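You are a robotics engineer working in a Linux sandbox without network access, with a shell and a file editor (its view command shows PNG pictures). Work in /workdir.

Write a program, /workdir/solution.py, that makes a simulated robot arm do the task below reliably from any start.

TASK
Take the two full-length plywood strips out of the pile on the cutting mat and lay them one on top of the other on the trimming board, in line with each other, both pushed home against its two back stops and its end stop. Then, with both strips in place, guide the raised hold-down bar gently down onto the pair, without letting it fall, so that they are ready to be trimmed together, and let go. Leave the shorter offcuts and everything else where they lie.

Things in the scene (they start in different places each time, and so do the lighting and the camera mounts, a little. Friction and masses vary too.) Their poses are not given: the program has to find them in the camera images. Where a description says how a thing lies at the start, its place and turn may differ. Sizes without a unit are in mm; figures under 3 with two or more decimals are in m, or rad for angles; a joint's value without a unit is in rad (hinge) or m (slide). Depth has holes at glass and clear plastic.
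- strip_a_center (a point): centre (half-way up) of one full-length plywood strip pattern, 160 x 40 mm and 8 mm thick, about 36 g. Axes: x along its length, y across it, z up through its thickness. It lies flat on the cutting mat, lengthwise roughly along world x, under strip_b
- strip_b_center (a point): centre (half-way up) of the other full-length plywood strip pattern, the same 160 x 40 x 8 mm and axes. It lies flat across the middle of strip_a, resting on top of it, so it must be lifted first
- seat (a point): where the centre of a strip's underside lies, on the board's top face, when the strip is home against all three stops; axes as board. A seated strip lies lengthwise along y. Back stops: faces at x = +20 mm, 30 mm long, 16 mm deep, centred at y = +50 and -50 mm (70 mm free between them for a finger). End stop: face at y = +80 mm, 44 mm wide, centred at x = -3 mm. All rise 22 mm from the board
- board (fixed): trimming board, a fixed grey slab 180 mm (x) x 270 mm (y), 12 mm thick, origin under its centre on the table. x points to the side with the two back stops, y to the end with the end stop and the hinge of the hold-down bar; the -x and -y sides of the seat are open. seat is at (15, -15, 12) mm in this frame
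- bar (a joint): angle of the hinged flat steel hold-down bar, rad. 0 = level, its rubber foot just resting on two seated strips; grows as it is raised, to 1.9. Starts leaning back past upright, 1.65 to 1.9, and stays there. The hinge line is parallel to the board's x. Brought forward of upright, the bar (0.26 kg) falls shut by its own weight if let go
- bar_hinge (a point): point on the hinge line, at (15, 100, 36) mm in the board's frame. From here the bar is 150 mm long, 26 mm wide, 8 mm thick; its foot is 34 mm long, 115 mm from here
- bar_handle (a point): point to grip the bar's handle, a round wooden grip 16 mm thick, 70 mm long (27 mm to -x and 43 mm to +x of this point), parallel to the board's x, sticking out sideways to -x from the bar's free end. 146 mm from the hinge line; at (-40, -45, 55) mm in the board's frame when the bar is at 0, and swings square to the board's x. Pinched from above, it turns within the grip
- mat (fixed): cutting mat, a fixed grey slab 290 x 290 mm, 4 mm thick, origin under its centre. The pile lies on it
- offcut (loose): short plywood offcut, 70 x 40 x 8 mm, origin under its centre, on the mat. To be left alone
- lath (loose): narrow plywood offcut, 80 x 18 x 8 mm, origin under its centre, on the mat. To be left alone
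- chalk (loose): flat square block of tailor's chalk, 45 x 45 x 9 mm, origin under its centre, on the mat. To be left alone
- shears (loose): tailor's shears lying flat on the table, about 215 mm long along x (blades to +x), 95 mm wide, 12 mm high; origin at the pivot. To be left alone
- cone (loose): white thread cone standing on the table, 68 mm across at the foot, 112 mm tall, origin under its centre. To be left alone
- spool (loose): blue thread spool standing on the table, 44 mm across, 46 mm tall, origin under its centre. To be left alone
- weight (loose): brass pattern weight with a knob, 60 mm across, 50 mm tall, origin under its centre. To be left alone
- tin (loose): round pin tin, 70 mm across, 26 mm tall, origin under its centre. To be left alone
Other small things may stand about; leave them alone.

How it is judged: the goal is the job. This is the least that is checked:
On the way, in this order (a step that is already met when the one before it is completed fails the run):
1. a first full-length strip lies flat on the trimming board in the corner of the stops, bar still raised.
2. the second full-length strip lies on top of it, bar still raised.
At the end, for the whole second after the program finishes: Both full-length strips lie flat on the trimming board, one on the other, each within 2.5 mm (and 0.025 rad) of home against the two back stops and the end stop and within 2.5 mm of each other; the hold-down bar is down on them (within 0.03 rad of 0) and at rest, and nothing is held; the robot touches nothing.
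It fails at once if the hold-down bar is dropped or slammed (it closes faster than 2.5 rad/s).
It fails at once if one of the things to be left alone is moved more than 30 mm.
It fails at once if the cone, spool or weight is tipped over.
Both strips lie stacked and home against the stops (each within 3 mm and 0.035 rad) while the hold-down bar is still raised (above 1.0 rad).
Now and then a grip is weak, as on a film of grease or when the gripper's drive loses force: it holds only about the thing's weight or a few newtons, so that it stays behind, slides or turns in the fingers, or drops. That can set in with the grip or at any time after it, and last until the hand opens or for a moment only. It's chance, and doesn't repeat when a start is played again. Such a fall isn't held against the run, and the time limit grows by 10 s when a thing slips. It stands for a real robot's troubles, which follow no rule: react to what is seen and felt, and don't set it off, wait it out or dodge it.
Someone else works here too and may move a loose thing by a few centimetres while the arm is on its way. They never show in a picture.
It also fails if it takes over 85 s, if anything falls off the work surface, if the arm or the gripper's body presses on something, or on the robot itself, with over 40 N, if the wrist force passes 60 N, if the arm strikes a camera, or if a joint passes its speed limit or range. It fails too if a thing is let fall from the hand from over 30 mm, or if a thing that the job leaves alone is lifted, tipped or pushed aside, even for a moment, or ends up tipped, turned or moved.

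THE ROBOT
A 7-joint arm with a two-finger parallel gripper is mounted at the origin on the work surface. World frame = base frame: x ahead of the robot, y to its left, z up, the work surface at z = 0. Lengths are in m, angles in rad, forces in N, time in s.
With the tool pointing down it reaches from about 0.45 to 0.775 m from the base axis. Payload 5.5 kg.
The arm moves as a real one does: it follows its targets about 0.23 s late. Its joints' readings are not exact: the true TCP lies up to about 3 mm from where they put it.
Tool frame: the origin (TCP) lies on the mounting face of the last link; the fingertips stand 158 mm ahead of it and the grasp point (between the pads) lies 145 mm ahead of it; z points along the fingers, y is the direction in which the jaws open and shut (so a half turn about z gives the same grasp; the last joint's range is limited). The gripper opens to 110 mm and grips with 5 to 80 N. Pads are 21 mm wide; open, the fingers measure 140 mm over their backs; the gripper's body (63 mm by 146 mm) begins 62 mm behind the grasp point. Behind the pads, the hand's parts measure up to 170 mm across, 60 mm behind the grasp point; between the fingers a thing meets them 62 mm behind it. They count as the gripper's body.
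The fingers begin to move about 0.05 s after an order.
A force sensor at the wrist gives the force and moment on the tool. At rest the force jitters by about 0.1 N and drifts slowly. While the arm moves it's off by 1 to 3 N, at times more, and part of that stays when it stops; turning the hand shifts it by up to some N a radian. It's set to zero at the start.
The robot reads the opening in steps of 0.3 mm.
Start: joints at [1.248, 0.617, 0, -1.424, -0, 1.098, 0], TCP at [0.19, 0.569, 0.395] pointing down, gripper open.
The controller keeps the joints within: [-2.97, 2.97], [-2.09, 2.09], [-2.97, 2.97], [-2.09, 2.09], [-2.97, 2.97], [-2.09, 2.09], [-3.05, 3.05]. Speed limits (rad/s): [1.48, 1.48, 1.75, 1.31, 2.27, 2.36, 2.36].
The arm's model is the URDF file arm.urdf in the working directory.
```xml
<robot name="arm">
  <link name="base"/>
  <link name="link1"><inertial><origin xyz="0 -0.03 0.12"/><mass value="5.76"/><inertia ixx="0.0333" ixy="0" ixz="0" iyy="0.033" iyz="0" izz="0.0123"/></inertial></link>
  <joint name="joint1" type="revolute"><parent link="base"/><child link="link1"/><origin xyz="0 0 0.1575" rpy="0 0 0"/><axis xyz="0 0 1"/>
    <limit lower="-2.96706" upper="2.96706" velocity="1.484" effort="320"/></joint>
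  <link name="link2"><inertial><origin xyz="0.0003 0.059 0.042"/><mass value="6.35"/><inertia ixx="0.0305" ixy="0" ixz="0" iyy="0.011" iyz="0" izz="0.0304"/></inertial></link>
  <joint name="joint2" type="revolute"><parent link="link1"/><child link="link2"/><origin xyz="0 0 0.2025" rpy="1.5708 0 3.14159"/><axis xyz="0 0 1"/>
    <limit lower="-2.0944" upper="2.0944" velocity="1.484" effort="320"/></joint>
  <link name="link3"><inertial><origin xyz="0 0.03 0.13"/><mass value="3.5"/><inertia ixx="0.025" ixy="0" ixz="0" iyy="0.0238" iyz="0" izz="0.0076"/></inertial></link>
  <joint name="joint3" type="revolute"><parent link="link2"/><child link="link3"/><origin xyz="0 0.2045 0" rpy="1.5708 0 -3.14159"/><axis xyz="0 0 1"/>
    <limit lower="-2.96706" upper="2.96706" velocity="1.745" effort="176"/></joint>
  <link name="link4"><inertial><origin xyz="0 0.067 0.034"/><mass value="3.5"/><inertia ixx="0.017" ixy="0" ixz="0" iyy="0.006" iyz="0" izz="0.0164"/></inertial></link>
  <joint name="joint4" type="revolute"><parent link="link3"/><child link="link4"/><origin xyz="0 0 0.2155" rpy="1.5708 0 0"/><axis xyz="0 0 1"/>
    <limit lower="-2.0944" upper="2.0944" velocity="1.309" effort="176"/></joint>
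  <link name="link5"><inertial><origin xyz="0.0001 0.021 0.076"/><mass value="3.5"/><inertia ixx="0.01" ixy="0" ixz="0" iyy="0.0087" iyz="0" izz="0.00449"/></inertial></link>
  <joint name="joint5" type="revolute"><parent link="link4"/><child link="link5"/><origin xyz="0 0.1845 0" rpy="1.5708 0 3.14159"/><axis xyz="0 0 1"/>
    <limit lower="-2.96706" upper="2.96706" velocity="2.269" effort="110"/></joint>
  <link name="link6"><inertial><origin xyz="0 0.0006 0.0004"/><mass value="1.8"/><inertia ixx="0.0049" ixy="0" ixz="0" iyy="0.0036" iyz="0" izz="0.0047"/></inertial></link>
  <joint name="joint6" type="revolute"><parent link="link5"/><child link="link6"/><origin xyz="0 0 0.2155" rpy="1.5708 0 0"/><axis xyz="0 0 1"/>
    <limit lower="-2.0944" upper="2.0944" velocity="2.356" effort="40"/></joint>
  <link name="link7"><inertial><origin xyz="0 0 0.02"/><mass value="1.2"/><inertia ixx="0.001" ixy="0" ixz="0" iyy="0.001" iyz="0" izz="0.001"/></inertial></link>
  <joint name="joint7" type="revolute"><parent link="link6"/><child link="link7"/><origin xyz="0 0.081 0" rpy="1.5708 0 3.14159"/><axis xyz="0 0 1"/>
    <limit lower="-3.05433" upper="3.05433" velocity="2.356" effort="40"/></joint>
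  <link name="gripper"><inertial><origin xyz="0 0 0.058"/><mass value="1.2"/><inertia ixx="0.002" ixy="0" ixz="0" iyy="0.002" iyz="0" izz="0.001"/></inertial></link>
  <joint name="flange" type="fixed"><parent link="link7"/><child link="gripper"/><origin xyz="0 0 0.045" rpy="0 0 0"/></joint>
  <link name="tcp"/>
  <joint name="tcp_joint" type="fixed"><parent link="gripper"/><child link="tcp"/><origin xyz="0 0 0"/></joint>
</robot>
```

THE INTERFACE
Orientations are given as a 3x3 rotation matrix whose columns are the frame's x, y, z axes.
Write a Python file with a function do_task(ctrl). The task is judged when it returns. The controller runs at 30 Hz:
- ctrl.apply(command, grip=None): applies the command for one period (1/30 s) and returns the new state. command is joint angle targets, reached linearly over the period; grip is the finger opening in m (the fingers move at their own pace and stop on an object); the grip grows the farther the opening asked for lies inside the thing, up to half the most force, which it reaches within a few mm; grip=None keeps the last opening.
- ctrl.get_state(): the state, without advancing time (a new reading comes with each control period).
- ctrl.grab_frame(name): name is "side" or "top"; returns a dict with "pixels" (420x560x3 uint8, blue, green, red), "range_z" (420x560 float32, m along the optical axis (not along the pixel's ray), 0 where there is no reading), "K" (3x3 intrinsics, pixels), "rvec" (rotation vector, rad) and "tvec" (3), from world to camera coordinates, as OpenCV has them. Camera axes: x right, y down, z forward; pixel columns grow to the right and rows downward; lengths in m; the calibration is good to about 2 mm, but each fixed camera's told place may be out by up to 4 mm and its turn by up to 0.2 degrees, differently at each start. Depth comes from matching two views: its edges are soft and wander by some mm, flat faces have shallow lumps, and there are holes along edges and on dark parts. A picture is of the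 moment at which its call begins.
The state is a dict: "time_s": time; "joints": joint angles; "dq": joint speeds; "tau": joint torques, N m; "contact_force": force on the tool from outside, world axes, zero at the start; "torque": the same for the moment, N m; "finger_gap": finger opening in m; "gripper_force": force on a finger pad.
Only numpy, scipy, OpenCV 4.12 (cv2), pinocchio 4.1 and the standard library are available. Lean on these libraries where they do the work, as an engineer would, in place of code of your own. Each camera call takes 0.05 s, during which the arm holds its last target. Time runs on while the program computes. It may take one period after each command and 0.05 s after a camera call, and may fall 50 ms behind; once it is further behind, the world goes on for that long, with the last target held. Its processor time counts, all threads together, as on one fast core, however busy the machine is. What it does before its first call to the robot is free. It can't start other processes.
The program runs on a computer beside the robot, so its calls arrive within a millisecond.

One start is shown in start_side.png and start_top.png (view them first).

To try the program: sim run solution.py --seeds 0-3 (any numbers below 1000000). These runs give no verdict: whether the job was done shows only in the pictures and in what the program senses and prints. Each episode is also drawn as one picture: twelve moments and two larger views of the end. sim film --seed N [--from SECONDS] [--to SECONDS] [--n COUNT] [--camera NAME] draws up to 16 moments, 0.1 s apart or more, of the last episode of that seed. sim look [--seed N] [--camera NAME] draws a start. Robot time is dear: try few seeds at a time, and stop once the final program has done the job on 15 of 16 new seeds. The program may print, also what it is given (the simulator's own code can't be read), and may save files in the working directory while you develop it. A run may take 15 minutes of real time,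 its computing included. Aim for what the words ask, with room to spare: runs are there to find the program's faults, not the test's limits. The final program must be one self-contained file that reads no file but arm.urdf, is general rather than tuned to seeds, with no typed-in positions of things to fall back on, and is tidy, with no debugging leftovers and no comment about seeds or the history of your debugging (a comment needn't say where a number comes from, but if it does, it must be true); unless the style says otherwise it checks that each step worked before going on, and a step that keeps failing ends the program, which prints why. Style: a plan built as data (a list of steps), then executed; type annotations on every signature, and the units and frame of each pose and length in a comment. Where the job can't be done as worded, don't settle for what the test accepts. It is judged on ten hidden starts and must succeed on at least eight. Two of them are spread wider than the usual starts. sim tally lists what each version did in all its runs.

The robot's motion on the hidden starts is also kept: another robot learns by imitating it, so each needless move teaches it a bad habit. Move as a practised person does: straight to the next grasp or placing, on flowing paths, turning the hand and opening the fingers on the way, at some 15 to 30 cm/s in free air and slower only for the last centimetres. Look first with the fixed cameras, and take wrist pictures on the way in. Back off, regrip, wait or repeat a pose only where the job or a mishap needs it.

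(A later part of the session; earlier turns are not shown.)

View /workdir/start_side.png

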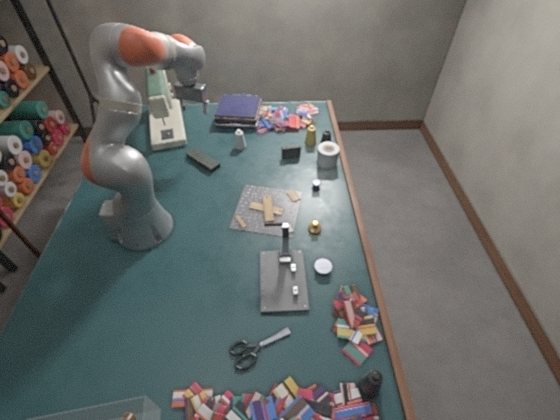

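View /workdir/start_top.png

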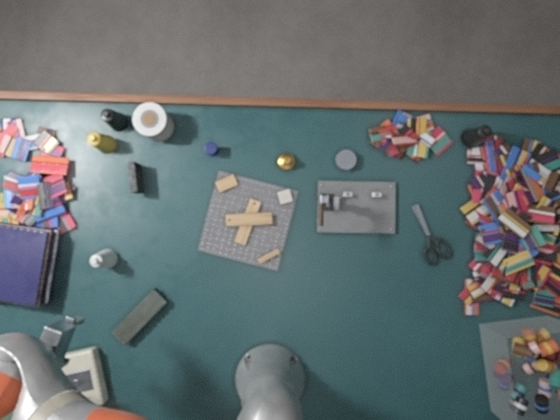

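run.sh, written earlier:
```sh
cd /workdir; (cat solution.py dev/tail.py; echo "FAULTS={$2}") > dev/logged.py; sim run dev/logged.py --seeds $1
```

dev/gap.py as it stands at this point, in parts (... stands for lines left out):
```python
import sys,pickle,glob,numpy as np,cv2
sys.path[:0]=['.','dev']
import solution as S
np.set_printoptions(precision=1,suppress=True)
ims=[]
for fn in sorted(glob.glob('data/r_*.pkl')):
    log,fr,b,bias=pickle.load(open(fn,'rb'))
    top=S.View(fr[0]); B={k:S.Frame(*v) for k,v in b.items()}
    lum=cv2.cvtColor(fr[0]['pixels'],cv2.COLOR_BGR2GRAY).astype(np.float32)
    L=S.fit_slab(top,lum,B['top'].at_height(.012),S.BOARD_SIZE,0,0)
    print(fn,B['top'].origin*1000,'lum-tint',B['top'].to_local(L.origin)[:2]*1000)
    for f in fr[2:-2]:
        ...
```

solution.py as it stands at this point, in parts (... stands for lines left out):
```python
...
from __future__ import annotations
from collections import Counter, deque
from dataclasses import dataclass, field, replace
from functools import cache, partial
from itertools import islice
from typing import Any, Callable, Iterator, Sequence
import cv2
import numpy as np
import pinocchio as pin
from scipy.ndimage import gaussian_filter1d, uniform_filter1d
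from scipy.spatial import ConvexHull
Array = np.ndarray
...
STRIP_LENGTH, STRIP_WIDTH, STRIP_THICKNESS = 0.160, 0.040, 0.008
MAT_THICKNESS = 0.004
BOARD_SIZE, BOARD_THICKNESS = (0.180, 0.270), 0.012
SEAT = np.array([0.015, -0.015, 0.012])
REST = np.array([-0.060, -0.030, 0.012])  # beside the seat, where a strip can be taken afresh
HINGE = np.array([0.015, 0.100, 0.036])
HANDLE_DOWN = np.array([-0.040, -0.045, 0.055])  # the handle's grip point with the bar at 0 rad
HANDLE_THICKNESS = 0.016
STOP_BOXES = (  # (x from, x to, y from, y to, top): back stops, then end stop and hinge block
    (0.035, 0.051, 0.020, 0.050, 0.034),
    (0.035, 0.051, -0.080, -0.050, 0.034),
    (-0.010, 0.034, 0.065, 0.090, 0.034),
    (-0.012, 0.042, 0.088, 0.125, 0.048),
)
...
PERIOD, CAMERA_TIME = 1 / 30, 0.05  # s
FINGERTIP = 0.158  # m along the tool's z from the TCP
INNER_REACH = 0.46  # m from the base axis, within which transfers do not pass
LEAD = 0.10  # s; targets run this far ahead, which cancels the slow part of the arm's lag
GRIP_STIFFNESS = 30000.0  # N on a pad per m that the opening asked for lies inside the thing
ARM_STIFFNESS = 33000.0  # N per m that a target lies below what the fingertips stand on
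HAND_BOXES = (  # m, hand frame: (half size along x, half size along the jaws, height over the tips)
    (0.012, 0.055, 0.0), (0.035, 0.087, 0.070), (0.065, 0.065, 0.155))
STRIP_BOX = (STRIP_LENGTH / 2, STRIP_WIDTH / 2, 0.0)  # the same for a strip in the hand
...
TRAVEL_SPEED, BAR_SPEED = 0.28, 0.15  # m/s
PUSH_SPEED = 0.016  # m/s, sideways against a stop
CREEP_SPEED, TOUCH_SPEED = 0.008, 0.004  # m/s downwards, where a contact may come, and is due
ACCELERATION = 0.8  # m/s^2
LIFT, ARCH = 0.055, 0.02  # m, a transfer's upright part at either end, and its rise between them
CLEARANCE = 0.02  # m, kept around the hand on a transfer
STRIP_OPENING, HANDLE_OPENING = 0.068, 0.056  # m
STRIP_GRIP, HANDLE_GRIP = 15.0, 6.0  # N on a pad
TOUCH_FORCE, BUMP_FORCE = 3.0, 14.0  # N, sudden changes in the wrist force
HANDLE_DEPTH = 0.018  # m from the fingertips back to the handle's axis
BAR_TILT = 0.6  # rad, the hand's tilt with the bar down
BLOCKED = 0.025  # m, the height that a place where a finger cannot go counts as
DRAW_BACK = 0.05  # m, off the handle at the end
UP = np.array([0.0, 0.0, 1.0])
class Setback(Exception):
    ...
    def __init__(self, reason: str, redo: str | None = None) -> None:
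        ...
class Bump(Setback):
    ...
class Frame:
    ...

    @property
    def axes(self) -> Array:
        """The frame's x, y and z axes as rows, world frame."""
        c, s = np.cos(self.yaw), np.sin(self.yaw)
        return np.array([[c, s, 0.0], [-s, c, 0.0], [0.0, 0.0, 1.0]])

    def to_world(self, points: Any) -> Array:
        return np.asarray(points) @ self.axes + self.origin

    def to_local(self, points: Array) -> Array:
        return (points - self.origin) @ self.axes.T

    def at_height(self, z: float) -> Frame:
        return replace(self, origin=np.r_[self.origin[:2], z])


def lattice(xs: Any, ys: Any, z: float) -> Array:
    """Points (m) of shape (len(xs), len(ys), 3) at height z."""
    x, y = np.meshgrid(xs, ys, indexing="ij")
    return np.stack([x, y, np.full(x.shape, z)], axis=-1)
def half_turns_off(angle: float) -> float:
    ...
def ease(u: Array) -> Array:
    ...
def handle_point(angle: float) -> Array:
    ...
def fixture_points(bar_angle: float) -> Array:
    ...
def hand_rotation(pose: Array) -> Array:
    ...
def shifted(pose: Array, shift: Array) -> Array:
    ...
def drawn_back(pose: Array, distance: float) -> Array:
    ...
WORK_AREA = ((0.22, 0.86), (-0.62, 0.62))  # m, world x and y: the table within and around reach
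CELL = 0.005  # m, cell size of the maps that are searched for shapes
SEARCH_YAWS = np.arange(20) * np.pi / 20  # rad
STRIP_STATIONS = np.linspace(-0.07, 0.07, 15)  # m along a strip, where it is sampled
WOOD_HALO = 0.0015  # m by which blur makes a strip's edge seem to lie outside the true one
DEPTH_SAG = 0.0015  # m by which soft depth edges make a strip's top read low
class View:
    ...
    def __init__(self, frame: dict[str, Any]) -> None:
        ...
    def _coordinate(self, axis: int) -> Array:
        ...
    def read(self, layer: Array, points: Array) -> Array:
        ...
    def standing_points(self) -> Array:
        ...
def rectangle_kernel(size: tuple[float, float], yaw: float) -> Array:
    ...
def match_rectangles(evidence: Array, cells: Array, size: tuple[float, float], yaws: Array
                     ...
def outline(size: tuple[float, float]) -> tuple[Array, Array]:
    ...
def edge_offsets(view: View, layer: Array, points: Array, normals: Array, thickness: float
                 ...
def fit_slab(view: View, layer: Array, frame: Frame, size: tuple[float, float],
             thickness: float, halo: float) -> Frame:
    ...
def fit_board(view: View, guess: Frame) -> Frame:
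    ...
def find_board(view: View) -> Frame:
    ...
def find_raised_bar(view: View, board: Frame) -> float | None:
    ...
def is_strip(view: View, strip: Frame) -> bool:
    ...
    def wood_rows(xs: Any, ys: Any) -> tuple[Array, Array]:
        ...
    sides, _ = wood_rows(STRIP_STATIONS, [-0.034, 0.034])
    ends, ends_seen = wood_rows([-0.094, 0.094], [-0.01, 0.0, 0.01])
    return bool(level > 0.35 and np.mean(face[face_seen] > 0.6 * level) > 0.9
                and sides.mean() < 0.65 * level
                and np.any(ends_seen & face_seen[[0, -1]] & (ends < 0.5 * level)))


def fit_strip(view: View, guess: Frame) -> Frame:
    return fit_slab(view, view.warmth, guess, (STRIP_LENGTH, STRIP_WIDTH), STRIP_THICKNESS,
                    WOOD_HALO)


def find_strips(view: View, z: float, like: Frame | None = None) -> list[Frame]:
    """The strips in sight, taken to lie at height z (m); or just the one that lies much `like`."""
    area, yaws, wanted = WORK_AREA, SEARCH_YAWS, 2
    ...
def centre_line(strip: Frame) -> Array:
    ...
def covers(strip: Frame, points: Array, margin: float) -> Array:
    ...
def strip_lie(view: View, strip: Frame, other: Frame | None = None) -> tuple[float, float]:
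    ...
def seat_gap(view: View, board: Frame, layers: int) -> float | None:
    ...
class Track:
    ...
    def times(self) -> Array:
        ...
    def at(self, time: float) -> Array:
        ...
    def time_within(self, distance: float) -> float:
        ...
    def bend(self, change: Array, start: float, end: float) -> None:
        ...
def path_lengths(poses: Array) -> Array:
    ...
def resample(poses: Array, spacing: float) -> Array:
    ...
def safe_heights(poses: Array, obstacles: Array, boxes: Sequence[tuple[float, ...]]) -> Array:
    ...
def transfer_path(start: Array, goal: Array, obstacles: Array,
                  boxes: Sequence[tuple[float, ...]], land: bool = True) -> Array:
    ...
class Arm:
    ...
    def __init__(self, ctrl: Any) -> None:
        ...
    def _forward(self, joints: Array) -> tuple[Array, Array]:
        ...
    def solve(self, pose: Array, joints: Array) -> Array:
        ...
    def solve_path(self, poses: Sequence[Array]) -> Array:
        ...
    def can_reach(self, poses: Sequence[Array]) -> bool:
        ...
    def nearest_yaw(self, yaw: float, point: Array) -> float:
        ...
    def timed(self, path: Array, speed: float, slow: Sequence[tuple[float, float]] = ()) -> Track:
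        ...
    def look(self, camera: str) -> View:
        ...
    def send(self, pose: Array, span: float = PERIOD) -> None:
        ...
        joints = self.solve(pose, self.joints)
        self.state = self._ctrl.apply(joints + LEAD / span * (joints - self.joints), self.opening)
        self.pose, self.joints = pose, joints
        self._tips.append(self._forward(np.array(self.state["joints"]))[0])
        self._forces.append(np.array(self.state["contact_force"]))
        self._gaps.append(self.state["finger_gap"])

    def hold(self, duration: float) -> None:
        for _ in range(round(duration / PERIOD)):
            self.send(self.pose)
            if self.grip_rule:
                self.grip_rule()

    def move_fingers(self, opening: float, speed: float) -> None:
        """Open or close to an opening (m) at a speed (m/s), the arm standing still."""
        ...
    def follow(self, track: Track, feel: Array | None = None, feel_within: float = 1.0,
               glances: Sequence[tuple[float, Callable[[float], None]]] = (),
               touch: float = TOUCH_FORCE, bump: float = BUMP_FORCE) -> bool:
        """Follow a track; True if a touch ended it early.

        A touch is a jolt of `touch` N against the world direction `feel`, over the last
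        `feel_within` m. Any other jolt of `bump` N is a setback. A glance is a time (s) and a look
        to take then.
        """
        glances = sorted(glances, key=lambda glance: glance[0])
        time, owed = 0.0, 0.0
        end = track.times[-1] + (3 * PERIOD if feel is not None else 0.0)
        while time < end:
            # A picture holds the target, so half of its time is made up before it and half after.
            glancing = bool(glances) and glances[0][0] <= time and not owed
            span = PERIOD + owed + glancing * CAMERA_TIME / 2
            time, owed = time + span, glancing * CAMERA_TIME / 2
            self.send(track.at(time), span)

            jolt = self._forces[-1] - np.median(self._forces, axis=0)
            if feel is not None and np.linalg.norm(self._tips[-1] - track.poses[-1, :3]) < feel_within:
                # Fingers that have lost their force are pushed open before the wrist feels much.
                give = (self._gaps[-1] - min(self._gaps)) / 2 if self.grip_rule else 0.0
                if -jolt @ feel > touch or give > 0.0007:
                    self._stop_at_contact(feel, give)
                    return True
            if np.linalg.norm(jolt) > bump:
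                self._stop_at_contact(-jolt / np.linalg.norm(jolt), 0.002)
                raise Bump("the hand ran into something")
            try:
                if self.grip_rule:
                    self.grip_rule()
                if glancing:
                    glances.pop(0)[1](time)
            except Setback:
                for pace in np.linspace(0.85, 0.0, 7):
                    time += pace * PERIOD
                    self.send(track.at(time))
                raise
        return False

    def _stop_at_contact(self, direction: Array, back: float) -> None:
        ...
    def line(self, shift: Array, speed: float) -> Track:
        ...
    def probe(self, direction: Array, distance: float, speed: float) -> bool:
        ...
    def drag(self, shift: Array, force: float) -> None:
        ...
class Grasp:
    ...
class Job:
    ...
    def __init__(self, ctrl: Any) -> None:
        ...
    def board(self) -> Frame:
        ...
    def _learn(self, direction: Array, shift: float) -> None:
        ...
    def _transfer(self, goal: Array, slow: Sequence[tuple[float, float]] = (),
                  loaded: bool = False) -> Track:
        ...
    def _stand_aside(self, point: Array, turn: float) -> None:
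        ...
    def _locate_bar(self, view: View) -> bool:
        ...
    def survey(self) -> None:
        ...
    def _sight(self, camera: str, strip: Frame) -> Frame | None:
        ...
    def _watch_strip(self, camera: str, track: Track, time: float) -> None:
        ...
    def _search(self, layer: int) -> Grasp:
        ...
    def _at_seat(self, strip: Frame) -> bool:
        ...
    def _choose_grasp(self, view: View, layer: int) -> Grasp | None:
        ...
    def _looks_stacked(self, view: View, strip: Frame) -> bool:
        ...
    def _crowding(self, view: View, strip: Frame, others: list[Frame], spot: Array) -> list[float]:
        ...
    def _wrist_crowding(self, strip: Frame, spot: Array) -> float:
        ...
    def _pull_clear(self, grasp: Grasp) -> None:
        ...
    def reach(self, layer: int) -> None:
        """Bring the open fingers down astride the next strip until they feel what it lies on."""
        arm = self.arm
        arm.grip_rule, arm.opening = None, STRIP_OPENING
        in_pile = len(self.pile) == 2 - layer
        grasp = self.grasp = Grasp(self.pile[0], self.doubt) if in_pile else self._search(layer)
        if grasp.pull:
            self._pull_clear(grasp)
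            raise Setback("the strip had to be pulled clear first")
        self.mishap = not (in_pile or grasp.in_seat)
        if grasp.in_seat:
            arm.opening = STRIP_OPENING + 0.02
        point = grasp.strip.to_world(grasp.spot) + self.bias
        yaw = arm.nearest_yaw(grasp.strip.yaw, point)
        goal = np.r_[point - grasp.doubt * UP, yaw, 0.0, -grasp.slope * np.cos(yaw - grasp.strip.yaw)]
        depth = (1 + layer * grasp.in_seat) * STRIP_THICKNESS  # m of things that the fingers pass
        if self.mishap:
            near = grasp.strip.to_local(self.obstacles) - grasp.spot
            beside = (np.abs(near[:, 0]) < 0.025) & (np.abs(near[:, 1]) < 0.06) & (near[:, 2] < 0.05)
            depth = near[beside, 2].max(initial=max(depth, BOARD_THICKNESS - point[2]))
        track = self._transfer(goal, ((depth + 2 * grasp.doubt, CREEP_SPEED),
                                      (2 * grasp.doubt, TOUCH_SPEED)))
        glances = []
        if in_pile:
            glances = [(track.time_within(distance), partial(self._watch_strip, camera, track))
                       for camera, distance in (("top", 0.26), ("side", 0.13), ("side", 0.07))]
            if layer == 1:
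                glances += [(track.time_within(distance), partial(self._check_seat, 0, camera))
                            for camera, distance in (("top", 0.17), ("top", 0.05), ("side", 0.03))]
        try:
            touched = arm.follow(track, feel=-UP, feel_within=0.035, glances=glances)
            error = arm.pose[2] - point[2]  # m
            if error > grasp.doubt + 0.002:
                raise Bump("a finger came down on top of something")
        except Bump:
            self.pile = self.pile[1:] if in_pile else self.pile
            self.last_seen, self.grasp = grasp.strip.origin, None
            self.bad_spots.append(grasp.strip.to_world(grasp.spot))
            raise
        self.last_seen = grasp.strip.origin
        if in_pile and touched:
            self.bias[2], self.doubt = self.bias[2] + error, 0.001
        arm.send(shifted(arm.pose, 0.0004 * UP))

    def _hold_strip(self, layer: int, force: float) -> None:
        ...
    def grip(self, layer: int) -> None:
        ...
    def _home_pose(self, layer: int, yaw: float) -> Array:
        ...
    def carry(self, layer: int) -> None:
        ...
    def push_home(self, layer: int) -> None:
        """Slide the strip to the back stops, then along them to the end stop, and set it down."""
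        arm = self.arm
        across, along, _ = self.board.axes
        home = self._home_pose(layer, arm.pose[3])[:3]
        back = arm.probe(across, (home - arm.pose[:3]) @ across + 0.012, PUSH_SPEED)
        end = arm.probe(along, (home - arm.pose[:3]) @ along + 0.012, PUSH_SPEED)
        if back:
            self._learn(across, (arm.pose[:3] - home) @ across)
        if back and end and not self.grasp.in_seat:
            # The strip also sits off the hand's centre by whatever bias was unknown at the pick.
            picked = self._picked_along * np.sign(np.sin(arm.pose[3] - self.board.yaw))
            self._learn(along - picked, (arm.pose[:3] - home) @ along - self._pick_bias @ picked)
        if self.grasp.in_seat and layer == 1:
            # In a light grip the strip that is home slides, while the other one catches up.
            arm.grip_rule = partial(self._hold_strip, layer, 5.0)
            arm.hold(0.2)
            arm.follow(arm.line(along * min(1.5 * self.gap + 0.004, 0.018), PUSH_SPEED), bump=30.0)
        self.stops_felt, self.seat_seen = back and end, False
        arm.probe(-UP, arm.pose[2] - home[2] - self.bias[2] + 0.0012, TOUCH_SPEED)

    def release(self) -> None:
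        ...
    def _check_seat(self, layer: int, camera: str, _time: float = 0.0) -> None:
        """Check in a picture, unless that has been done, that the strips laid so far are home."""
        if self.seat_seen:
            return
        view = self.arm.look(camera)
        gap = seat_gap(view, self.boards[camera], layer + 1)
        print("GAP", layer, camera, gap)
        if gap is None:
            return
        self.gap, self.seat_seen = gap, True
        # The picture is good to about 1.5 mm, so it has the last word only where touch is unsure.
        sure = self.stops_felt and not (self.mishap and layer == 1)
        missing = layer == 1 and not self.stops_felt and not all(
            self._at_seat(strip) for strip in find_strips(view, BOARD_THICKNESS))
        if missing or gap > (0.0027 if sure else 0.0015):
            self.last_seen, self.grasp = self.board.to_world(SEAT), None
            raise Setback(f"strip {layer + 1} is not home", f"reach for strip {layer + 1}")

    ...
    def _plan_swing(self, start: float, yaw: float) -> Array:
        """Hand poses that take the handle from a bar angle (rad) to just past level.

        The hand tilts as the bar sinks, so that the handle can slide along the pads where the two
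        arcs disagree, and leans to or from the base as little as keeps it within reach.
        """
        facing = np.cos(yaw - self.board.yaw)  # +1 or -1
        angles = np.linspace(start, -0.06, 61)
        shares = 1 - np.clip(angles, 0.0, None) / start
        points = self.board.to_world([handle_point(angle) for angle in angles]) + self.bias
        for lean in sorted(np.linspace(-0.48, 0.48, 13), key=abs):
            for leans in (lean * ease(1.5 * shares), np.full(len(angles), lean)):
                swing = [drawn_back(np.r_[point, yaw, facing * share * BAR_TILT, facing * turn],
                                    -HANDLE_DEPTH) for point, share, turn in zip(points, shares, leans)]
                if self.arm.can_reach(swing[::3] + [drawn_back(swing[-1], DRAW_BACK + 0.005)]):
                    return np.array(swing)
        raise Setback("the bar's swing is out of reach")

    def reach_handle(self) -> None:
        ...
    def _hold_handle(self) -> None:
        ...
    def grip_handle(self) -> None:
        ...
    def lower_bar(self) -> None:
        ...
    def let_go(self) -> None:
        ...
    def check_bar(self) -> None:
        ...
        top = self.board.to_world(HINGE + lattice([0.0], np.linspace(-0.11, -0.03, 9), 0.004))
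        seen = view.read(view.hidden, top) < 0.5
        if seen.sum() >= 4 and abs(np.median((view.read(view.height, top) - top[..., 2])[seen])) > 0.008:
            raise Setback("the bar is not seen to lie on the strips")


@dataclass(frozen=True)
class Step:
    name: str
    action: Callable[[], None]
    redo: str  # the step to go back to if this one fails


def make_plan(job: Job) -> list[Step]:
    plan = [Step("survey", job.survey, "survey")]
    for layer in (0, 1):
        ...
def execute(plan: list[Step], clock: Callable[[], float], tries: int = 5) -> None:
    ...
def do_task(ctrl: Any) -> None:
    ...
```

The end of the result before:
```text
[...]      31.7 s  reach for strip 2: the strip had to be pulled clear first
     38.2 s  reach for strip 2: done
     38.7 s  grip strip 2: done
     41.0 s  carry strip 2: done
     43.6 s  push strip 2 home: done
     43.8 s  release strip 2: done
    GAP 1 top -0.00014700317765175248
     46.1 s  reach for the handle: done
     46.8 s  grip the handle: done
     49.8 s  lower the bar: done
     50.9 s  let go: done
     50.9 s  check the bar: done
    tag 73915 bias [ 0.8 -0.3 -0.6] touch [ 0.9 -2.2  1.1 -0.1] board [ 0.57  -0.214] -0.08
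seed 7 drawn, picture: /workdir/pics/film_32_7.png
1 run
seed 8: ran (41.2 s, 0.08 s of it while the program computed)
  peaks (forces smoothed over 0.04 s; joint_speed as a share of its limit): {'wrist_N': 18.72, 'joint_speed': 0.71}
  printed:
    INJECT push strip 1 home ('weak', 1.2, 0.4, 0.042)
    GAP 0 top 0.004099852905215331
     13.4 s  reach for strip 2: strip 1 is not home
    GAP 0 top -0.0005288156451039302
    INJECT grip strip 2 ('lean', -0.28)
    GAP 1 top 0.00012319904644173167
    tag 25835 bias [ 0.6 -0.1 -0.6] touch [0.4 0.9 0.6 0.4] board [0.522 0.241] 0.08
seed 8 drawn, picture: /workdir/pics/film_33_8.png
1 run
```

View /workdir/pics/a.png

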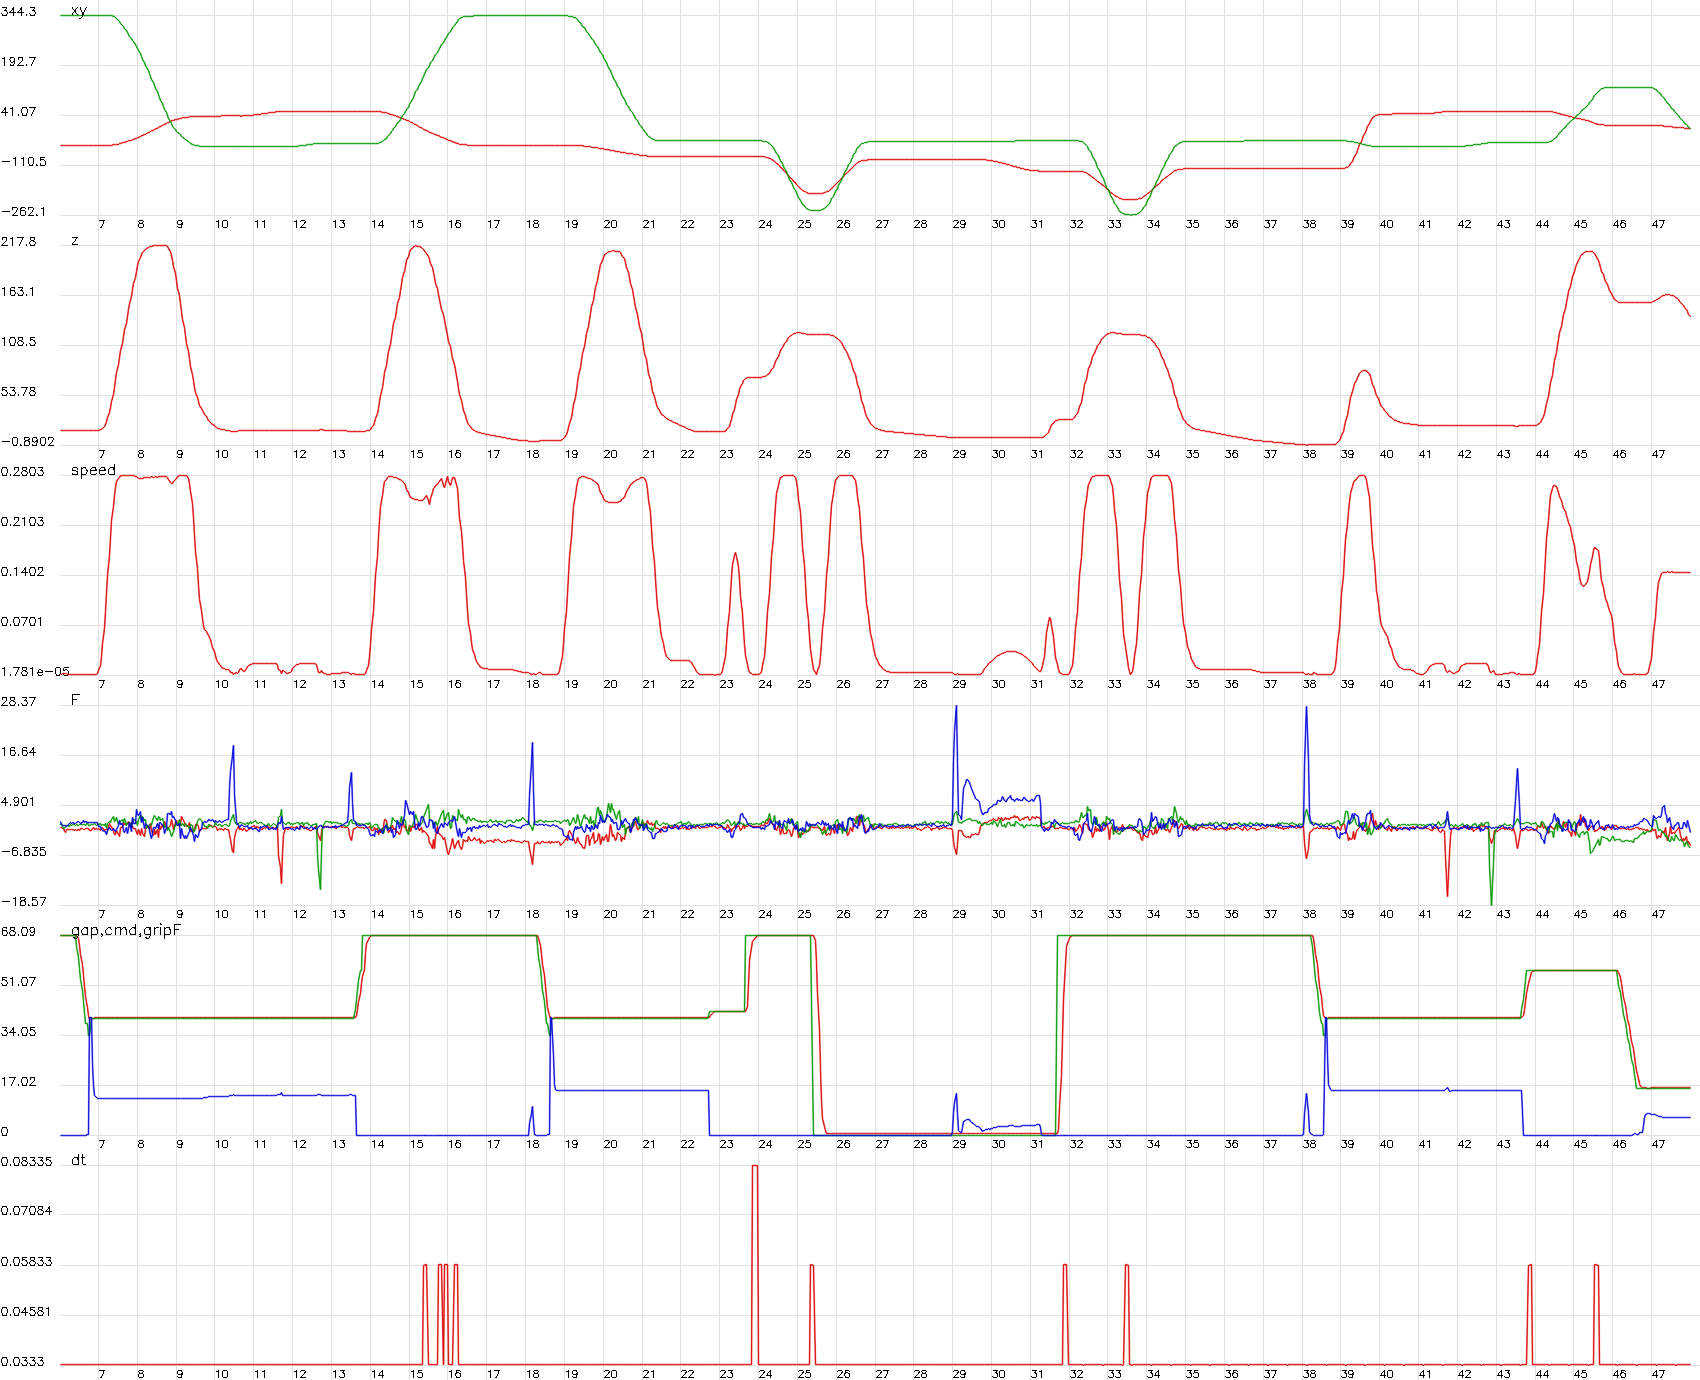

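```bash
cd /workdir; python3 - <<'E'
s=open('solution.py').read()
def sub(a,b):
    global s
    assert s.count(a)==1,(a,s.count(a)); s=s.replace(a,b)
sub('''        print("GAP", layer, camera, gap)
        if gap is None:
            return
''','''        if gap is None:
            return
        print(f"The {camera} camera has strip {layer + 1} {1000 * max(gap, 0.0):.1f} mm from home.")
''')
open('solution.py','w').write(s)
import ast
t=ast.parse(s)
for n in ast.walk(t):
    if isinstance(n,ast.FunctionDef):
        if n.returns is None or any(a.annotation is None and a.arg!='self' for a in n.args.args): print('unannotated',n.name)
names=[n.id for n in ast.walk(t) if isinstance(n,ast.Name)]+[n.attr for n in ast.walk(t) if isinstance(n,ast.Attribute)]
for n in ast.walk(t):
    if isinstance(n,(ast.FunctionDef,ast.ClassDef)) and n.name not in names and not n.name.startswith('__'): print('unused',n.name)
    if isinstance(n,ast.alias) and (n.asname or n.name) not in names: print('unused import',n.name)
for n in t.body:
    if isinstance(n,ast.Assign):
        for x in ast.walk(n.targets[0]):
            if isinstance(x,ast.Name) and names.count(x.id)<2: print('unused const',x.id)
for i,l in enumerate(s.split('\n'),1):
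    if len(l)>100: print(i,len(l),l)
E
sed -n 1,85p solution.py; sed -n '/^class Job/,/def _pull_clear/p' solution.py
```

```text
unused do_task
unused import annotations
574 101         limit = np.minimum(limit, 0.7 / np.interp(lengths, lengths[knots], rates.max(axis=1) + 1e-6))
630 103             if feel is not None and np.linalg.norm(self._tips[-1] - track.poses[-1, :3]) < feel_within:
652 101         """Return along a direction (world) to `back` m short of where the hand last moved freely."""
733 102         """Clear the top camera's view of a point (m, world): go `turn` rad round the base from it."""
879 105             blocked |= np.any((np.abs(near[:, 0]) < 0.016) & (np.abs(near[:, 1] - side * 0.036) < 0.017))
883 102             costs.append(max(rise, 0.004) + 0.015 * scraps.mean() + 0.006 * tried + BLOCKED * blocked)
887 101         """How far (m) the hand's body and wrist, over a spot (m, strip frame), reach into things."""
919 102         goal = np.r_[point - grasp.doubt * UP, yaw, 0.0, -grasp.slope * np.cos(yaw - grasp.strip.yaw)]
923 101             beside = (np.abs(near[:, 0]) < 0.025) & (np.abs(near[:, 1]) < 0.06) & (near[:, 2] < 0.05)
950 101         """Keep a pad force (N) on the strip; squeeze if the grip fades, and notice if it is gone."""
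1074 104                                     -HANDLE_DEPTH) for point, share, turn in zip(points, shares, leans)]
1108 101         opening = arm.opening + 0.15 * (force - HANDLE_GRIP) / GRIP_STIFFNESS if force > 0.1 else 0.0
1118 101             if arm.state["gripper_force"] > 3 and arm.state["finger_gap"] < HANDLE_THICKNESS + 0.002:
1151 105         if seen.sum() >= 4 and abs(np.median((view.read(view.height, top) - top[..., 2])[seen])) > 0.008:
"""Stack two plywood strips against the stops of a trimming board, then lower its hold-down bar.

The fixed cameras find the board, the bar and the strips. They are only good to some
millimetres, so the last part of every grasp and placing is done by touch.

Units: m, rad, s, N. Frames:
  world  the robot's base frame, z up from the table
  board  origin under the board's centre, x to the back stops, y to the hinge
  strip  origin under the strip's centre, x along its length
A hand pose is (x, y, z, yaw, tilt, lean): the point midway between the fingertips in the world
frame, then turns about the vertical, about the hand's x and about the line along which the jaws
move. With tilt = lean = 0 the fingers point straight down.
"""
from __future__ import annotations

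from collections import Counter, deque
from dataclasses import dataclass, field, replace
from functools import cache, partial
from itertools import islice
from typing import Any, Callable, Iterator, Sequence

import cv2
import numpy as np
import pinocchio as pin
from scipy.ndimage import gaussian_filter1d, uniform_filter1d
from scipy.spatial import ConvexHull

Array = np.ndarray
cv2.setNumThreads(1)

# The things. Sizes in m; points in m in the board frame.
STRIP_LENGTH, STRIP_WIDTH, STRIP_THICKNESS = 0.160, 0.040, 0.008
MAT_THICKNESS = 0.004
BOARD_SIZE, BOARD_THICKNESS = (0.180, 0.270), 0.012
SEAT = np.array([0.015, -0.015, 0.012])
REST = np.array([-0.060, -0.030, 0.012])  # beside the seat, where a strip can be taken afresh
HINGE = np.array([0.015, 0.100, 0.036])
HANDLE_DOWN = np.array([-0.040, -0.045, 0.055])  # the handle's grip point with the bar at 0 rad
HANDLE_THICKNESS = 0.016
STOP_BOXES = (  # (x from, x to, y from, y to, top): back stops, then end stop and hinge block
    (0.035, 0.051, 0.020, 0.050, 0.034),
    (0.035, 0.051, -0.080, -0.050, 0.034),
    (-0.010, 0.034, 0.065, 0.090, 0.034),
    (-0.012, 0.042, 0.088, 0.125, 0.048),
)

# The robot.
PERIOD, CAMERA_TIME = 1 / 30, 0.05  # s
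FINGERTIP = 0.158  # m along the tool's z from the TCP
INNER_REACH = 0.46  # m from the base axis, within which transfers do not pass
LEAD = 0.10  # s; targets run this far ahead, which cancels the slow part of the arm's lag
GRIP_STIFFNESS = 30000.0  # N on a pad per m that the opening asked for lies inside the thing
ARM_STIFFNESS = 33000.0  # N per m that a target lies below what the fingertips stand on
HAND_BOXES = (  # m, hand frame: (half size along x, half size along the jaws, height over the tips)
    (0.012, 0.055, 0.0), (0.035, 0.087, 0.070), (0.065, 0.065, 0.155))
STRIP_BOX = (STRIP_LENGTH / 2, STRIP_WIDTH / 2, 0.0)  # the same for a strip in the hand

# How to move.
TRAVEL_SPEED, BAR_SPEED = 0.28, 0.15  # m/s
PUSH_SPEED = 0.016  # m/s, sideways against a stop
CREEP_SPEED, TOUCH_SPEED = 0.008, 0.004  # m/s downwards, where a contact may come, and is due
ACCELERATION = 0.8  # m/s^2
LIFT, ARCH = 0.055, 0.02  # m, a transfer's upright part at either end, and its rise between them
CLEARANCE = 0.02  # m, kept around the hand on a transfer
STRIP_OPENING, HANDLE_OPENING = 0.068, 0.056  # m
STRIP_GRIP, HANDLE_GRIP = 15.0, 6.0  # N on a pad
TOUCH_FORCE, BUMP_FORCE = 3.0, 14.0  # N, sudden changes in the wrist force
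HANDLE_DEPTH = 0.018  # m from the fingertips back to the handle's axis
BAR_TILT = 0.6  # rad, the hand's tilt with the bar down
BLOCKED = 0.025  # m, the height that a place where a finger cannot go counts as
DRAW_BACK = 0.05  # m, off the handle at the end
UP = np.array([0.0, 0.0, 1.0])


class Setback(Exception):
    """A step did not work. `redo` names the step to go back to, if not the usual one."""

    def __init__(self, reason: str, redo: str | None = None) -> None:
        super().__init__(reason)
        self.redo = redo


class Bump(Setback):
    """The hand met something where nothing should have been."""

class Job:
    """What is known of the scene, and the steps that change it. Layer 0 is the lower strip."""

    def __init__(self, ctrl: Any) -> None:
        self.arm = Arm(ctrl)
        self.boards: dict[str, Frame] = {}  # the board's frame as each camera has it
        self.bar_angle: float | None = None  # rad; None whenever the bar may have been moved
        self.swing = np.zeros((0, 6))  # hand poses that bring the bar down
        self.clutter = np.zeros((0, 3))  # m, world: points on what stands about
        self.obstacles = np.zeros((0, 3))  # m, world: those, and points on the stops and the bar
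        self.pile: list[Frame] = []  # strips that the hand has not touched yet, top one first
        self.side_shift = np.zeros(3)  # m, world: top less side camera's reading of the pile
        self.grasp: Grasp | None = None
        self.last_seen = np.zeros(3)  # m, world: where the strip being handled last was
        self.bad_spots: list[Array] = []  # m, world: grasps at which the fingers met something
        self.mishap = False  # the strip being handled has fallen or been missed
        self.stops_felt = True  # at the last placing
        self.seat_seen = True  # the last placing has been checked in a picture
        self.gap = 0.0  # m from home in that picture
        self.spare_room = 0.0  # m, further from the stops than usual after hitting something
        self.bias = np.zeros(3)  # m, world: the arm's reading of a point less the top camera's
        self.doubt = 0.003  # m by which its z may still be wrong
        self._touches: list[tuple[Array, float]] = []  # what is known of it
        self._picked_along = np.zeros(3)  # world direction of the hand's x at the last pick
        self._pick_bias = np.zeros(3)  # m, world: the bias reckoned with then

    @property
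    def board(self) -> Frame:
        return self.boards["top"]

    def _learn(self, direction: Array, shift: float) -> None:
        """Take in a touch which says that bias . direction = shift (m)."""
        if abs(shift) < 0.012:
            self._touches.append((direction[:2], shift))
            rows, shifts = (np.array(column) for column in zip(*self._touches))
            self.bias[:2] = np.linalg.solve(rows.T @ rows + 0.1 * np.eye(2), rows.T @ shifts)

    def _transfer(self, goal: Array, slow: Sequence[tuple[float, float]] = (),
                  loaded: bool = False) -> Track:
        boxes = HAND_BOXES + ((STRIP_BOX,) if loaded else ())
        path = transfer_path(self.arm.pose, goal, self.obstacles, boxes)
        return self.arm.timed(path, TRAVEL_SPEED, slow)

    def _stand_aside(self, point: Array, turn: float) -> None:
        """Clear the top camera's view of a point (m, world): go `turn` rad round the base from it."""
        bearing = np.arctan2(point[1], point[0]) + turn
        goal = np.array([0.55 * np.cos(bearing), 0.55 * np.sin(bearing), 0.12, 0.0, 0.0, 0.0])
        if np.linalg.norm(goal[:2] - self.arm.pose[:2]) < 0.02:
            return
        goal[3] = self.arm.nearest_yaw(self.arm.pose[3], goal[:3])
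        goal[2] = max(goal[2], safe_heights(goal[None], self.obstacles, HAND_BOXES)[0])
        path = transfer_path(self.arm.pose, goal, self.obstacles, HAND_BOXES, land=False)
        self.arm.follow(self.arm.timed(path, TRAVEL_SPEED))

    def _locate_bar(self, view: View) -> bool:
        """Take the raised bar's angle from a picture, if it shows."""
        self.bar_angle = find_raised_bar(view, self.board)
        if self.bar_angle is not None:
            fixtures = self.board.to_world(fixture_points(self.bar_angle))
            self.obstacles = np.vstack([self.clutter, fixtures])
        return self.bar_angle is not None

    def survey(self) -> None:
        """Find the board, the bar, the pile and what stands in the way."""
        top, side = self.arm.look("top"), self.arm.look("side")
        board = find_board(top)
        self.boards = {"top": board, "side": fit_board(side, board)}
        standing = top.standing_points()
        local = board.to_local(standing)
        elsewhere = (np.abs(local[:, 0]) > 0.09) | (np.abs(local[:, 1] - 0.03) > 0.17)
        self.clutter = standing[elsewhere]
        if not self._locate_bar(top):
            raise Setback("the hold-down bar is not seen standing raised")

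        strips = find_strips(top, MAT_THICKNESS + STRIP_THICKNESS / 2)
        if len(strips) < 2:
            raise Setback(f"{len(strips)} of the two full-length strips are to be seen")
        first, second = strips
        rise = np.average([strip_lie(view, first, second)[0] - strip_lie(view, second, first)[0]
                           for view in (top, side)], weights=[2, 1])
        # Where depth cannot tell, the lower strip is the one that lies more along world x.
        if rise + 0.002 * (np.cos(second.yaw) ** 2 - np.cos(first.yaw) ** 2) < 0:
            first, second = second, first
        self.pile = [fit_strip(top, first.at_height(MAT_THICKNESS + STRIP_THICKNESS)),
                     fit_strip(top, second.at_height(MAT_THICKNESS))]
        self.side_shift = self.pile[0].origin - fit_strip(side, self.pile[0]).origin

    # ---- taking a strip

    def _sight(self, camera: str, strip: Frame) -> Frame | None:
        """Where a camera now sees the strip that was at a known place, if it does."""
        for found in find_strips(self.arm.look(camera), strip.origin[2], like=strip):
            return Frame(found.origin + (camera == "side") * self.side_shift,
                         strip.yaw + half_turns_off(found.yaw - strip.yaw))
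        return None

    def _watch_strip(self, camera: str, track: Track, time: float) -> None:
        """Steer the approach after a strip that has been moved."""
        old = self.grasp.strip
        new = self._sight(camera, old)
        if new is None:
            return
        change = np.r_[new.origin - old.origin, new.yaw - old.yaw, 0.0, 0.0]
        least = 0.002 if camera == "top" else 0.006  # m
        if np.linalg.norm(change[:3]) + 0.04 * abs(change[3]) < least:
            return
        print(f"The strip now lies {1000 * np.linalg.norm(change[:3]):.0f} mm from where it was.")
        self.grasp.strip = self.pile[0] = new
        time_left = track.time_within(0.03) - time
        if time_left < 0.5:
            raise Setback("the strip was moved")
        track.bend(change, time, time + min(time_left, 1.2))

    def _search(self, layer: int) -> Grasp:
        """Find the strip for a layer after a mishap, moving the arm out of the view if need be."""
        last = self.grasp
        self.arm.hold(0.2)
        if last and not last.in_seat and np.linalg.norm(self.last_seen - last.strip.origin) < 0.05:
            again = self._sight("side", last.strip)
            if again is not None and np.linalg.norm(again.origin - last.strip.origin) < 0.012:
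                return replace(last, strip=again, doubt=max(last.doubt, 0.002))
        self.bar_angle = None  # the falling strip or the hand that fetches it may nudge the bar
        outward = np.copysign(1.0, self.last_seen[1])
        for turn in (0.0, 0.45 * outward, -0.7 * outward):
            if turn:
                self._stand_aside(self.last_seen, turn)
            grasp = self._choose_grasp(self.arm.look("top"), layer)
            if grasp is not None:
                return grasp
        raise Setback("the strip is nowhere to be seen")

    def _at_seat(self, strip: Frame) -> bool:
        """Whether a strip lies more or less in the corner of the stops."""
        off = self.board.to_local(strip.origin) - SEAT
        return bool(abs(off[0]) < 0.015 and abs(off[1]) < 0.025
                    and abs(half_turns_off(strip.yaw - self.board.yaw - np.pi / 2)) < 0.2)

    def _choose_grasp(self, view: View, layer: int) -> Grasp | None:
        """How to take the strip that is wanted for a layer, wherever it has come to lie."""
        strips = find_strips(view, BOARD_THICKNESS)
        if self.pile and strips:
            likeness = [covers(self.pile[0], centre_line(strip), 0.0).mean() for strip in strips]
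            if len(strips) == 2 or likeness[0] > 0.8:
                self.pile = [strips.pop(int(np.argmax(likeness))).at_height(MAT_THICKNESS)]
        astray = [strip for strip in strips if not self._at_seat(strip)]
        seated = [strip for strip in strips if self._at_seat(strip)]
        if layer == 1 and len(astray) == 2:
            raise Setback("strip 1 has been knocked out of its place", "reach for strip 1")
        if seated and (layer == 0 or not astray and self._looks_stacked(view, seated[0])):
            x, y, _ = self.board.to_local(seated[0].origin)
            centre = [min(x, SEAT[0]) - 0.002, np.clip(y, SEAT[1] - 0.012, SEAT[1]), SEAT[2]]
            return Grasp(Frame(self.board.to_world(centre), self.board.yaw + np.pi / 2), 0.002,
                         in_seat=True)
        if not astray:
            return None
        strip = max(astray, key=lambda strip: strip_lie(view, strip)[0])
        if view.read(view.hidden, centre_line(strip)).mean() > 0.3:
            return None
        z, slope = strip_lie(view, strip)
        strip = fit_strip(view, strip.at_height(max(z + DEPTH_SAG, 0.0)))
        slope = slope if abs(slope) > 0.06 else 0.0
        crowding = partial(self._crowding, view, strip, seated + self.pile)
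        spots = lattice(np.linspace(-0.056, 0.056, 15), [-0.008, 0.0, 0.008], 0.0).reshape(-1, 3)
        spots[:, 2] = slope * spots[:, 0]
        spot = min(spots, key=lambda spot: max(crowding(spot)) + 0.12 * np.abs(spot[:2]).sum()
                   + self._wrist_crowding(strip, spot))
        right, left = crowding(spot)
        hemmed_in = int(right > BLOCKED) - int(left > BLOCKED)
        return Grasp(strip, 0.004, spot, slope, pull=hemmed_in)

    def _looks_stacked(self, view: View, strip: Frame) -> bool:
        """Whether the second strip can be lying squarely on the first, at the stops."""
        return bool(np.linalg.norm((self.last_seen - strip.origin)[:2]) < 0.2
                    and strip_lie(view, strip)[0] > SEAT[2] + 0.002)

    def _crowding(self, view: View, strip: Frame, others: list[Frame], spot: Array) -> list[float]:
        """How much is in the way of the fingers at -y and +y of a spot (m, strip frame).

        It is the height (m) of what stands there, with other drawbacks put in the same terms.
        """
        centre = strip.to_world(spot)
        tried = any(np.linalg.norm((centre - bad)[:2]) < 0.012 for bad in self.bad_spots)
        near = strip.to_local(self.obstacles[self.obstacles[:, 2] < centre[2] + 0.08]) - spot
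        costs = []
        for side in (-1, 1):
            finger = strip.to_world(spot + lattice(np.linspace(-0.014, 0.014, 5),
                                                   side * np.linspace(0.031, 0.052, 4), 0.0))
            rise = view.read(view.height, finger).mean() - centre[2]
            on_board = np.abs(self.board.to_local(finger)[..., :2]) < np.array(BOARD_SIZE) / 2
            blocked = centre[2] < BOARD_THICKNESS - 0.005 and on_board.all(axis=-1).any()
            blocked |= np.any((np.abs(near[:, 0]) < 0.016) & (np.abs(near[:, 1] - side * 0.036) < 0.017))
            scraps = view.read(view.wood, finger) > 0.15
            for other in [strip, *others]:
                scraps &= ~covers(other, finger, 0.012)
            costs.append(max(rise, 0.004) + 0.015 * scraps.mean() + 0.006 * tried + BLOCKED * blocked)
        return costs

    def _wrist_crowding(self, strip: Frame, spot: Array) -> float:
        """How far (m) the hand's body and wrist, over a spot (m, strip frame), reach into things."""
        near = strip.to_local(self.obstacles) - spot
        return max(np.min([half_x + 0.01 - np.abs(near[:, 0]), half_y + 0.01 - np.abs(near[:, 1]),
                           near[:, 2] + 0.01 - rise], axis=0).max().clip(0.0)
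                   for half_x, half_y, rise in HAND_BOXES[1:])

    def _pull_clear(self, grasp: Grasp) -> None:
```

```bash
cd /workdir; python3 - <<'E'
import glob,pickle,numpy as np
for fn in glob.glob('data/r_*.pkl'):
    log=pickle.load(open(fn,'rb'))[0]
    print(fn,sorted({round(l['finger_gap']*1000,1) for l in log if l['gripper_force']>2 and .03<l['g']<.0405}),sorted({round(l['finger_gap']*1000,1) for l in log if l['gripper_force']>3 and .01<l['g']<.02}))
s=open('solution.py').read()
def sub(a,b):
    global s
    assert s.count(a)==1,(a,s.count(a)); s=s.replace(a,b)
sub('''        """Keep a pad force (N) on the strip; squeeze if the grip fades, and notice if it is gone."""
        arm = self.arm
        if arm.state["finger_gap"] < STRIP_WIDTH - 0.003:
            arm.grip_rule = None
            raise Setback("the strip is not between the fingers", f"reach for strip {layer + 1}")
        firm = arm.state["gripper_force"] > 1.5
        arm.opening = STRIP_WIDTH - (force / GRIP_STIFFNESS if firm else 0.006)
''','''        """Keep a pad force (N) on the strip; squeeze if the grip fades; notice if it is gone."""
        arm = self.arm
        firm = arm.state["gripper_force"] > 1.5
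        if arm.state["finger_gap"] < STRIP_WIDTH - (0.003 if firm else 0.001):
            arm.grip_rule, arm.opening = None, STRIP_OPENING
            raise Setback("the strip is not between the fingers", f"reach for strip {layer + 1}")
        arm.opening = STRIP_WIDTH - (force / GRIP_STIFFNESS if firm else 0.002)
''')
sub('''                for pace in np.linspace(0.85, 0.0, 7):
                    time += pace * PERIOD
                    self.send(track.at(time))
                raise
        return False
''','''                self._brake(track, time)
                raise
        return False

    def _brake(self, track: Track, time: float) -> None:
        """Come to a stop along a track, from a time (s) on it."""
        speed = np.linalg.norm(self._tips[1] - self._tips[0]) / PERIOD  # m/s
        for pace in np.linspace(1.0, 0.0, int(speed / (1.5 * ACCELERATION * PERIOD)) + 2)[1:]:
            time += pace * PERIOD
            self.send(track.at(time))
''')
sub('''        limit = np.minimum(limit, 0.7 / np.interp(lengths, lengths[knots], rates.max(axis=1) + 1e-6))''','''        busiest = np.interp(lengths, lengths[knots], rates.max(axis=1))  # s/m at its speed limit
        limit = np.minimum(limit, 0.7 / (busiest + 1e-6))''')
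sub('''            if feel is not None and np.linalg.norm(self._tips[-1] - track.poses[-1, :3]) < feel_within:''','''            to_go = np.linalg.norm(self._tips[-1] - track.poses[-1, :3])  # m
            if feel is not None and to_go < feel_within:''')
sub('"""Return along a direction (world) to `back` m short of where the hand last moved freely."""','"""Return along a direction (world) to `back` m short of where the hand was last free."""')
sub('''"""Clear the top camera's view of a point (m, world): go `turn` rad round the base from it."""''','''"""Clear the top view of a point (m, world) by going `turn` rad round the base from it."""''')
sub('''            blocked |= np.any((np.abs(near[:, 0]) < 0.016) & (np.abs(near[:, 1] - side * 0.036) < 0.017))''','''            blocked |= np.all(np.abs(near[:, :2] - [0.0, side * 0.036]) < 0.017, axis=1).any()''')
sub('''            costs.append(max(rise, 0.004) + 0.015 * scraps.mean() + 0.006 * tried + BLOCKED * blocked)''','''            drawbacks = 0.015 * scraps.mean() + 0.006 * tried + BLOCKED * blocked
            costs.append(max(rise, 0.004) + drawbacks)''')
sub('''"""How far (m) the hand's body and wrist, over a spot (m, strip frame), reach into things."""''','''"""How far (m) the hand's body and wrist reach into things at a spot (m, strip frame)."""''')
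sub('''        goal = np.r_[point - grasp.doubt * UP, yaw, 0.0, -grasp.slope * np.cos(yaw - grasp.strip.yaw)]''','''        lean = -grasp.slope * np.cos(yaw - grasp.strip.yaw)  # rad
        goal = np.r_[point - grasp.doubt * UP, yaw, 0.0, lean]''')
sub('''            beside = (np.abs(near[:, 0]) < 0.025) & (np.abs(near[:, 1]) < 0.06) & (near[:, 2] < 0.05)''','''            beside = np.all(np.abs(near) < [0.025, 0.06, 0.05], axis=1)''')
sub('''                swing = [drawn_back(np.r_[point, yaw, facing * share * BAR_TILT, facing * turn],
                                    -HANDLE_DEPTH) for point, share, turn in zip(points, shares, leans)]''','''                on_axis = np.c_[points, np.full(len(angles), yaw), facing * shares * BAR_TILT,
                                facing * leans]
                swing = [drawn_back(pose, -HANDLE_DEPTH) for pose in on_axis]''')
sub('''        opening = arm.opening + 0.15 * (force - HANDLE_GRIP) / GRIP_STIFFNESS if force > 0.1 else 0.0
''','''        relief = 0.15 * (force - HANDLE_GRIP) / GRIP_STIFFNESS  # m
        opening = arm.opening + relief if force > 0.1 else tightest
''')
sub('''            if arm.state["gripper_force"] > 3 and arm.state["finger_gap"] < HANDLE_THICKNESS + 0.002:''','''            closed = arm.state["finger_gap"] < HANDLE_THICKNESS + 0.002
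            if closed and arm.state["gripper_force"] > HANDLE_GRIP / 2:''')
sub('''        if seen.sum() >= 4 and abs(np.median((view.read(view.height, top) - top[..., 2])[seen])) > 0.008:''','''        errors = (view.read(view.height, top) - top[..., 2])[seen]  # m
        if len(errors) >= 4 and abs(np.median(errors)) > 0.008:''')
sub('  # what is known of it','  # equations for its x and y')
sub('''        point = grasp.strip.to_world(grasp.spot) + self.bias
''','''        point = grasp.strip.to_world(grasp.spot) + self.bias  # m, world: on the strip's underside
''')
sub('''        home = self._home_pose(layer, arm.pose[3])[:3]
''','''        home = self._home_pose(layer, arm.pose[3])[:3]  # m, world
''')
sub('''SEAT[1]), SEAT[2]]
''','''SEAT[1]), SEAT[2]]
''')
sub('''            x, y, _ = self.board.to_local(seated[0].origin)
''','''            x, y, _ = self.board.to_local(seated[0].origin)  # m, board frame
''')
sub('''        off = self.board.to_local(strip.origin) - SEAT
''','''        off = self.board.to_local(strip.origin) - SEAT  # m, board frame
''')
sub('''def fit_strip(view: View, guess: Frame) -> Frame:
''','''def fit_strip(view: View, guess: Frame) -> Frame:
    """A strip's frame as this camera has it, at the height (m) of the guess."""
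''')
sub('''    def hold(self, duration: float) -> None:
''','''    def hold(self, duration: float) -> None:
        """Stand still for a time (s), minding the grip."""
''')
sub('''                  loaded: bool = False) -> Track:
''','''                  loaded: bool = False) -> Track:
        """A track to a hand pose; `slow` is as in Arm.timed, `loaded` allows for a held strip."""
''')
sub('''    def to_world(self, points: Any) -> Array:
''','''    def to_world(self, points: Any) -> Array:
        """Points (m) given in this frame, in the world frame."""
''')
sub('''    def to_local(self, points: Array) -> Array:
''','''    def to_local(self, points: Array) -> Array:
        """Points (m) given in the world frame, in this frame."""
''')
sub('''    def at_height(self, z: float) -> Frame:
''','''    def at_height(self, z: float) -> Frame:
        """This frame with its origin at height z (m, world)."""
''')
sub('''class Step:
''','''class Step:
    """One entry of the plan. Its action raises a Setback if it has not worked."""
''')
open('solution.py','w').write(s)
print([i for i,l in enumerate(s.split('\n'),1) if len(l)>100])
E
sh dev/run.sh 9 "'carry strip 2':('weak',2.75,0.12,0.0402)" | tail -22; python3 dev/sweep.py | head -3
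```

```text
data/r_88979.pkl [39.6, 39.9] [15.7, 16.0]
data/r_73915.pkl [39.3, 39.6, 39.9] [15.7, 16.0]
data/r_25835.pkl [39.3, 39.6, 39.9] [15.7, 16.0]
data/r_76743.pkl [39.6, 39.9] [15.7, 16.0]
data/r_97232.pkl [39.6, 39.9] [15.7, 16.0]
data/r_79200.pkl [39.6, 39.9, 40.4, 40.7] [15.7, 16.0]
data/r_19649.pkl [39.6, 39.9] [15.7, 16.0, 16.3]
data/r_81282.pkl [39.6, 39.9] [15.7, 16.0]
[]
     20.3 s  carry strip 2: the strip is not between the fingers
     26.7 s  reach for strip 2: done
     27.4 s  grip strip 2: done
     27.6 s  carry strip 2: done
     30.1 s  push strip 2 home: done
     30.2 s  release strip 2: done
    The top camera has strip 2 3.6 mm from home.
     32.2 s  reach for the handle: strip 2 is not home
     37.3 s  reach for strip 2: done
     38.0 s  grip strip 2: done
     38.3 s  carry strip 2: done
     40.7 s  push strip 2 home: done
     40.9 s  release strip 2: done
    The top camera has strip 2 1.0 mm from home.
     43.1 s  reach for the handle: done
     43.8 s  grip the handle: done
     47.5 s  lower the bar: done
     48.6 s  let go: done
     48.6 s  check the bar: done
    tag 90299 bias [-4.8 -0.6 -0.5] touch [-4.9 -2.2 -5.  -4.8] board [ 0.531 -0.152] 0.08
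seed 9 drawn, picture: /workdir/pics/film_34_9.png
1 run
bad 0  clear, v, vcmd, q6min, q7max, T, lean
reach0 [0.028 0.303 0.33  0.404 0.138 4.8   0.   ] [0.469 0.684 0.732 0.961 2.672 7.267 0.   ]
carry0 [0.018 0.295 0.347 0.404 1.275 2.767 0.   ] [0.04  0.633 0.825 0.857 2.672 4.767 0.   ]
```

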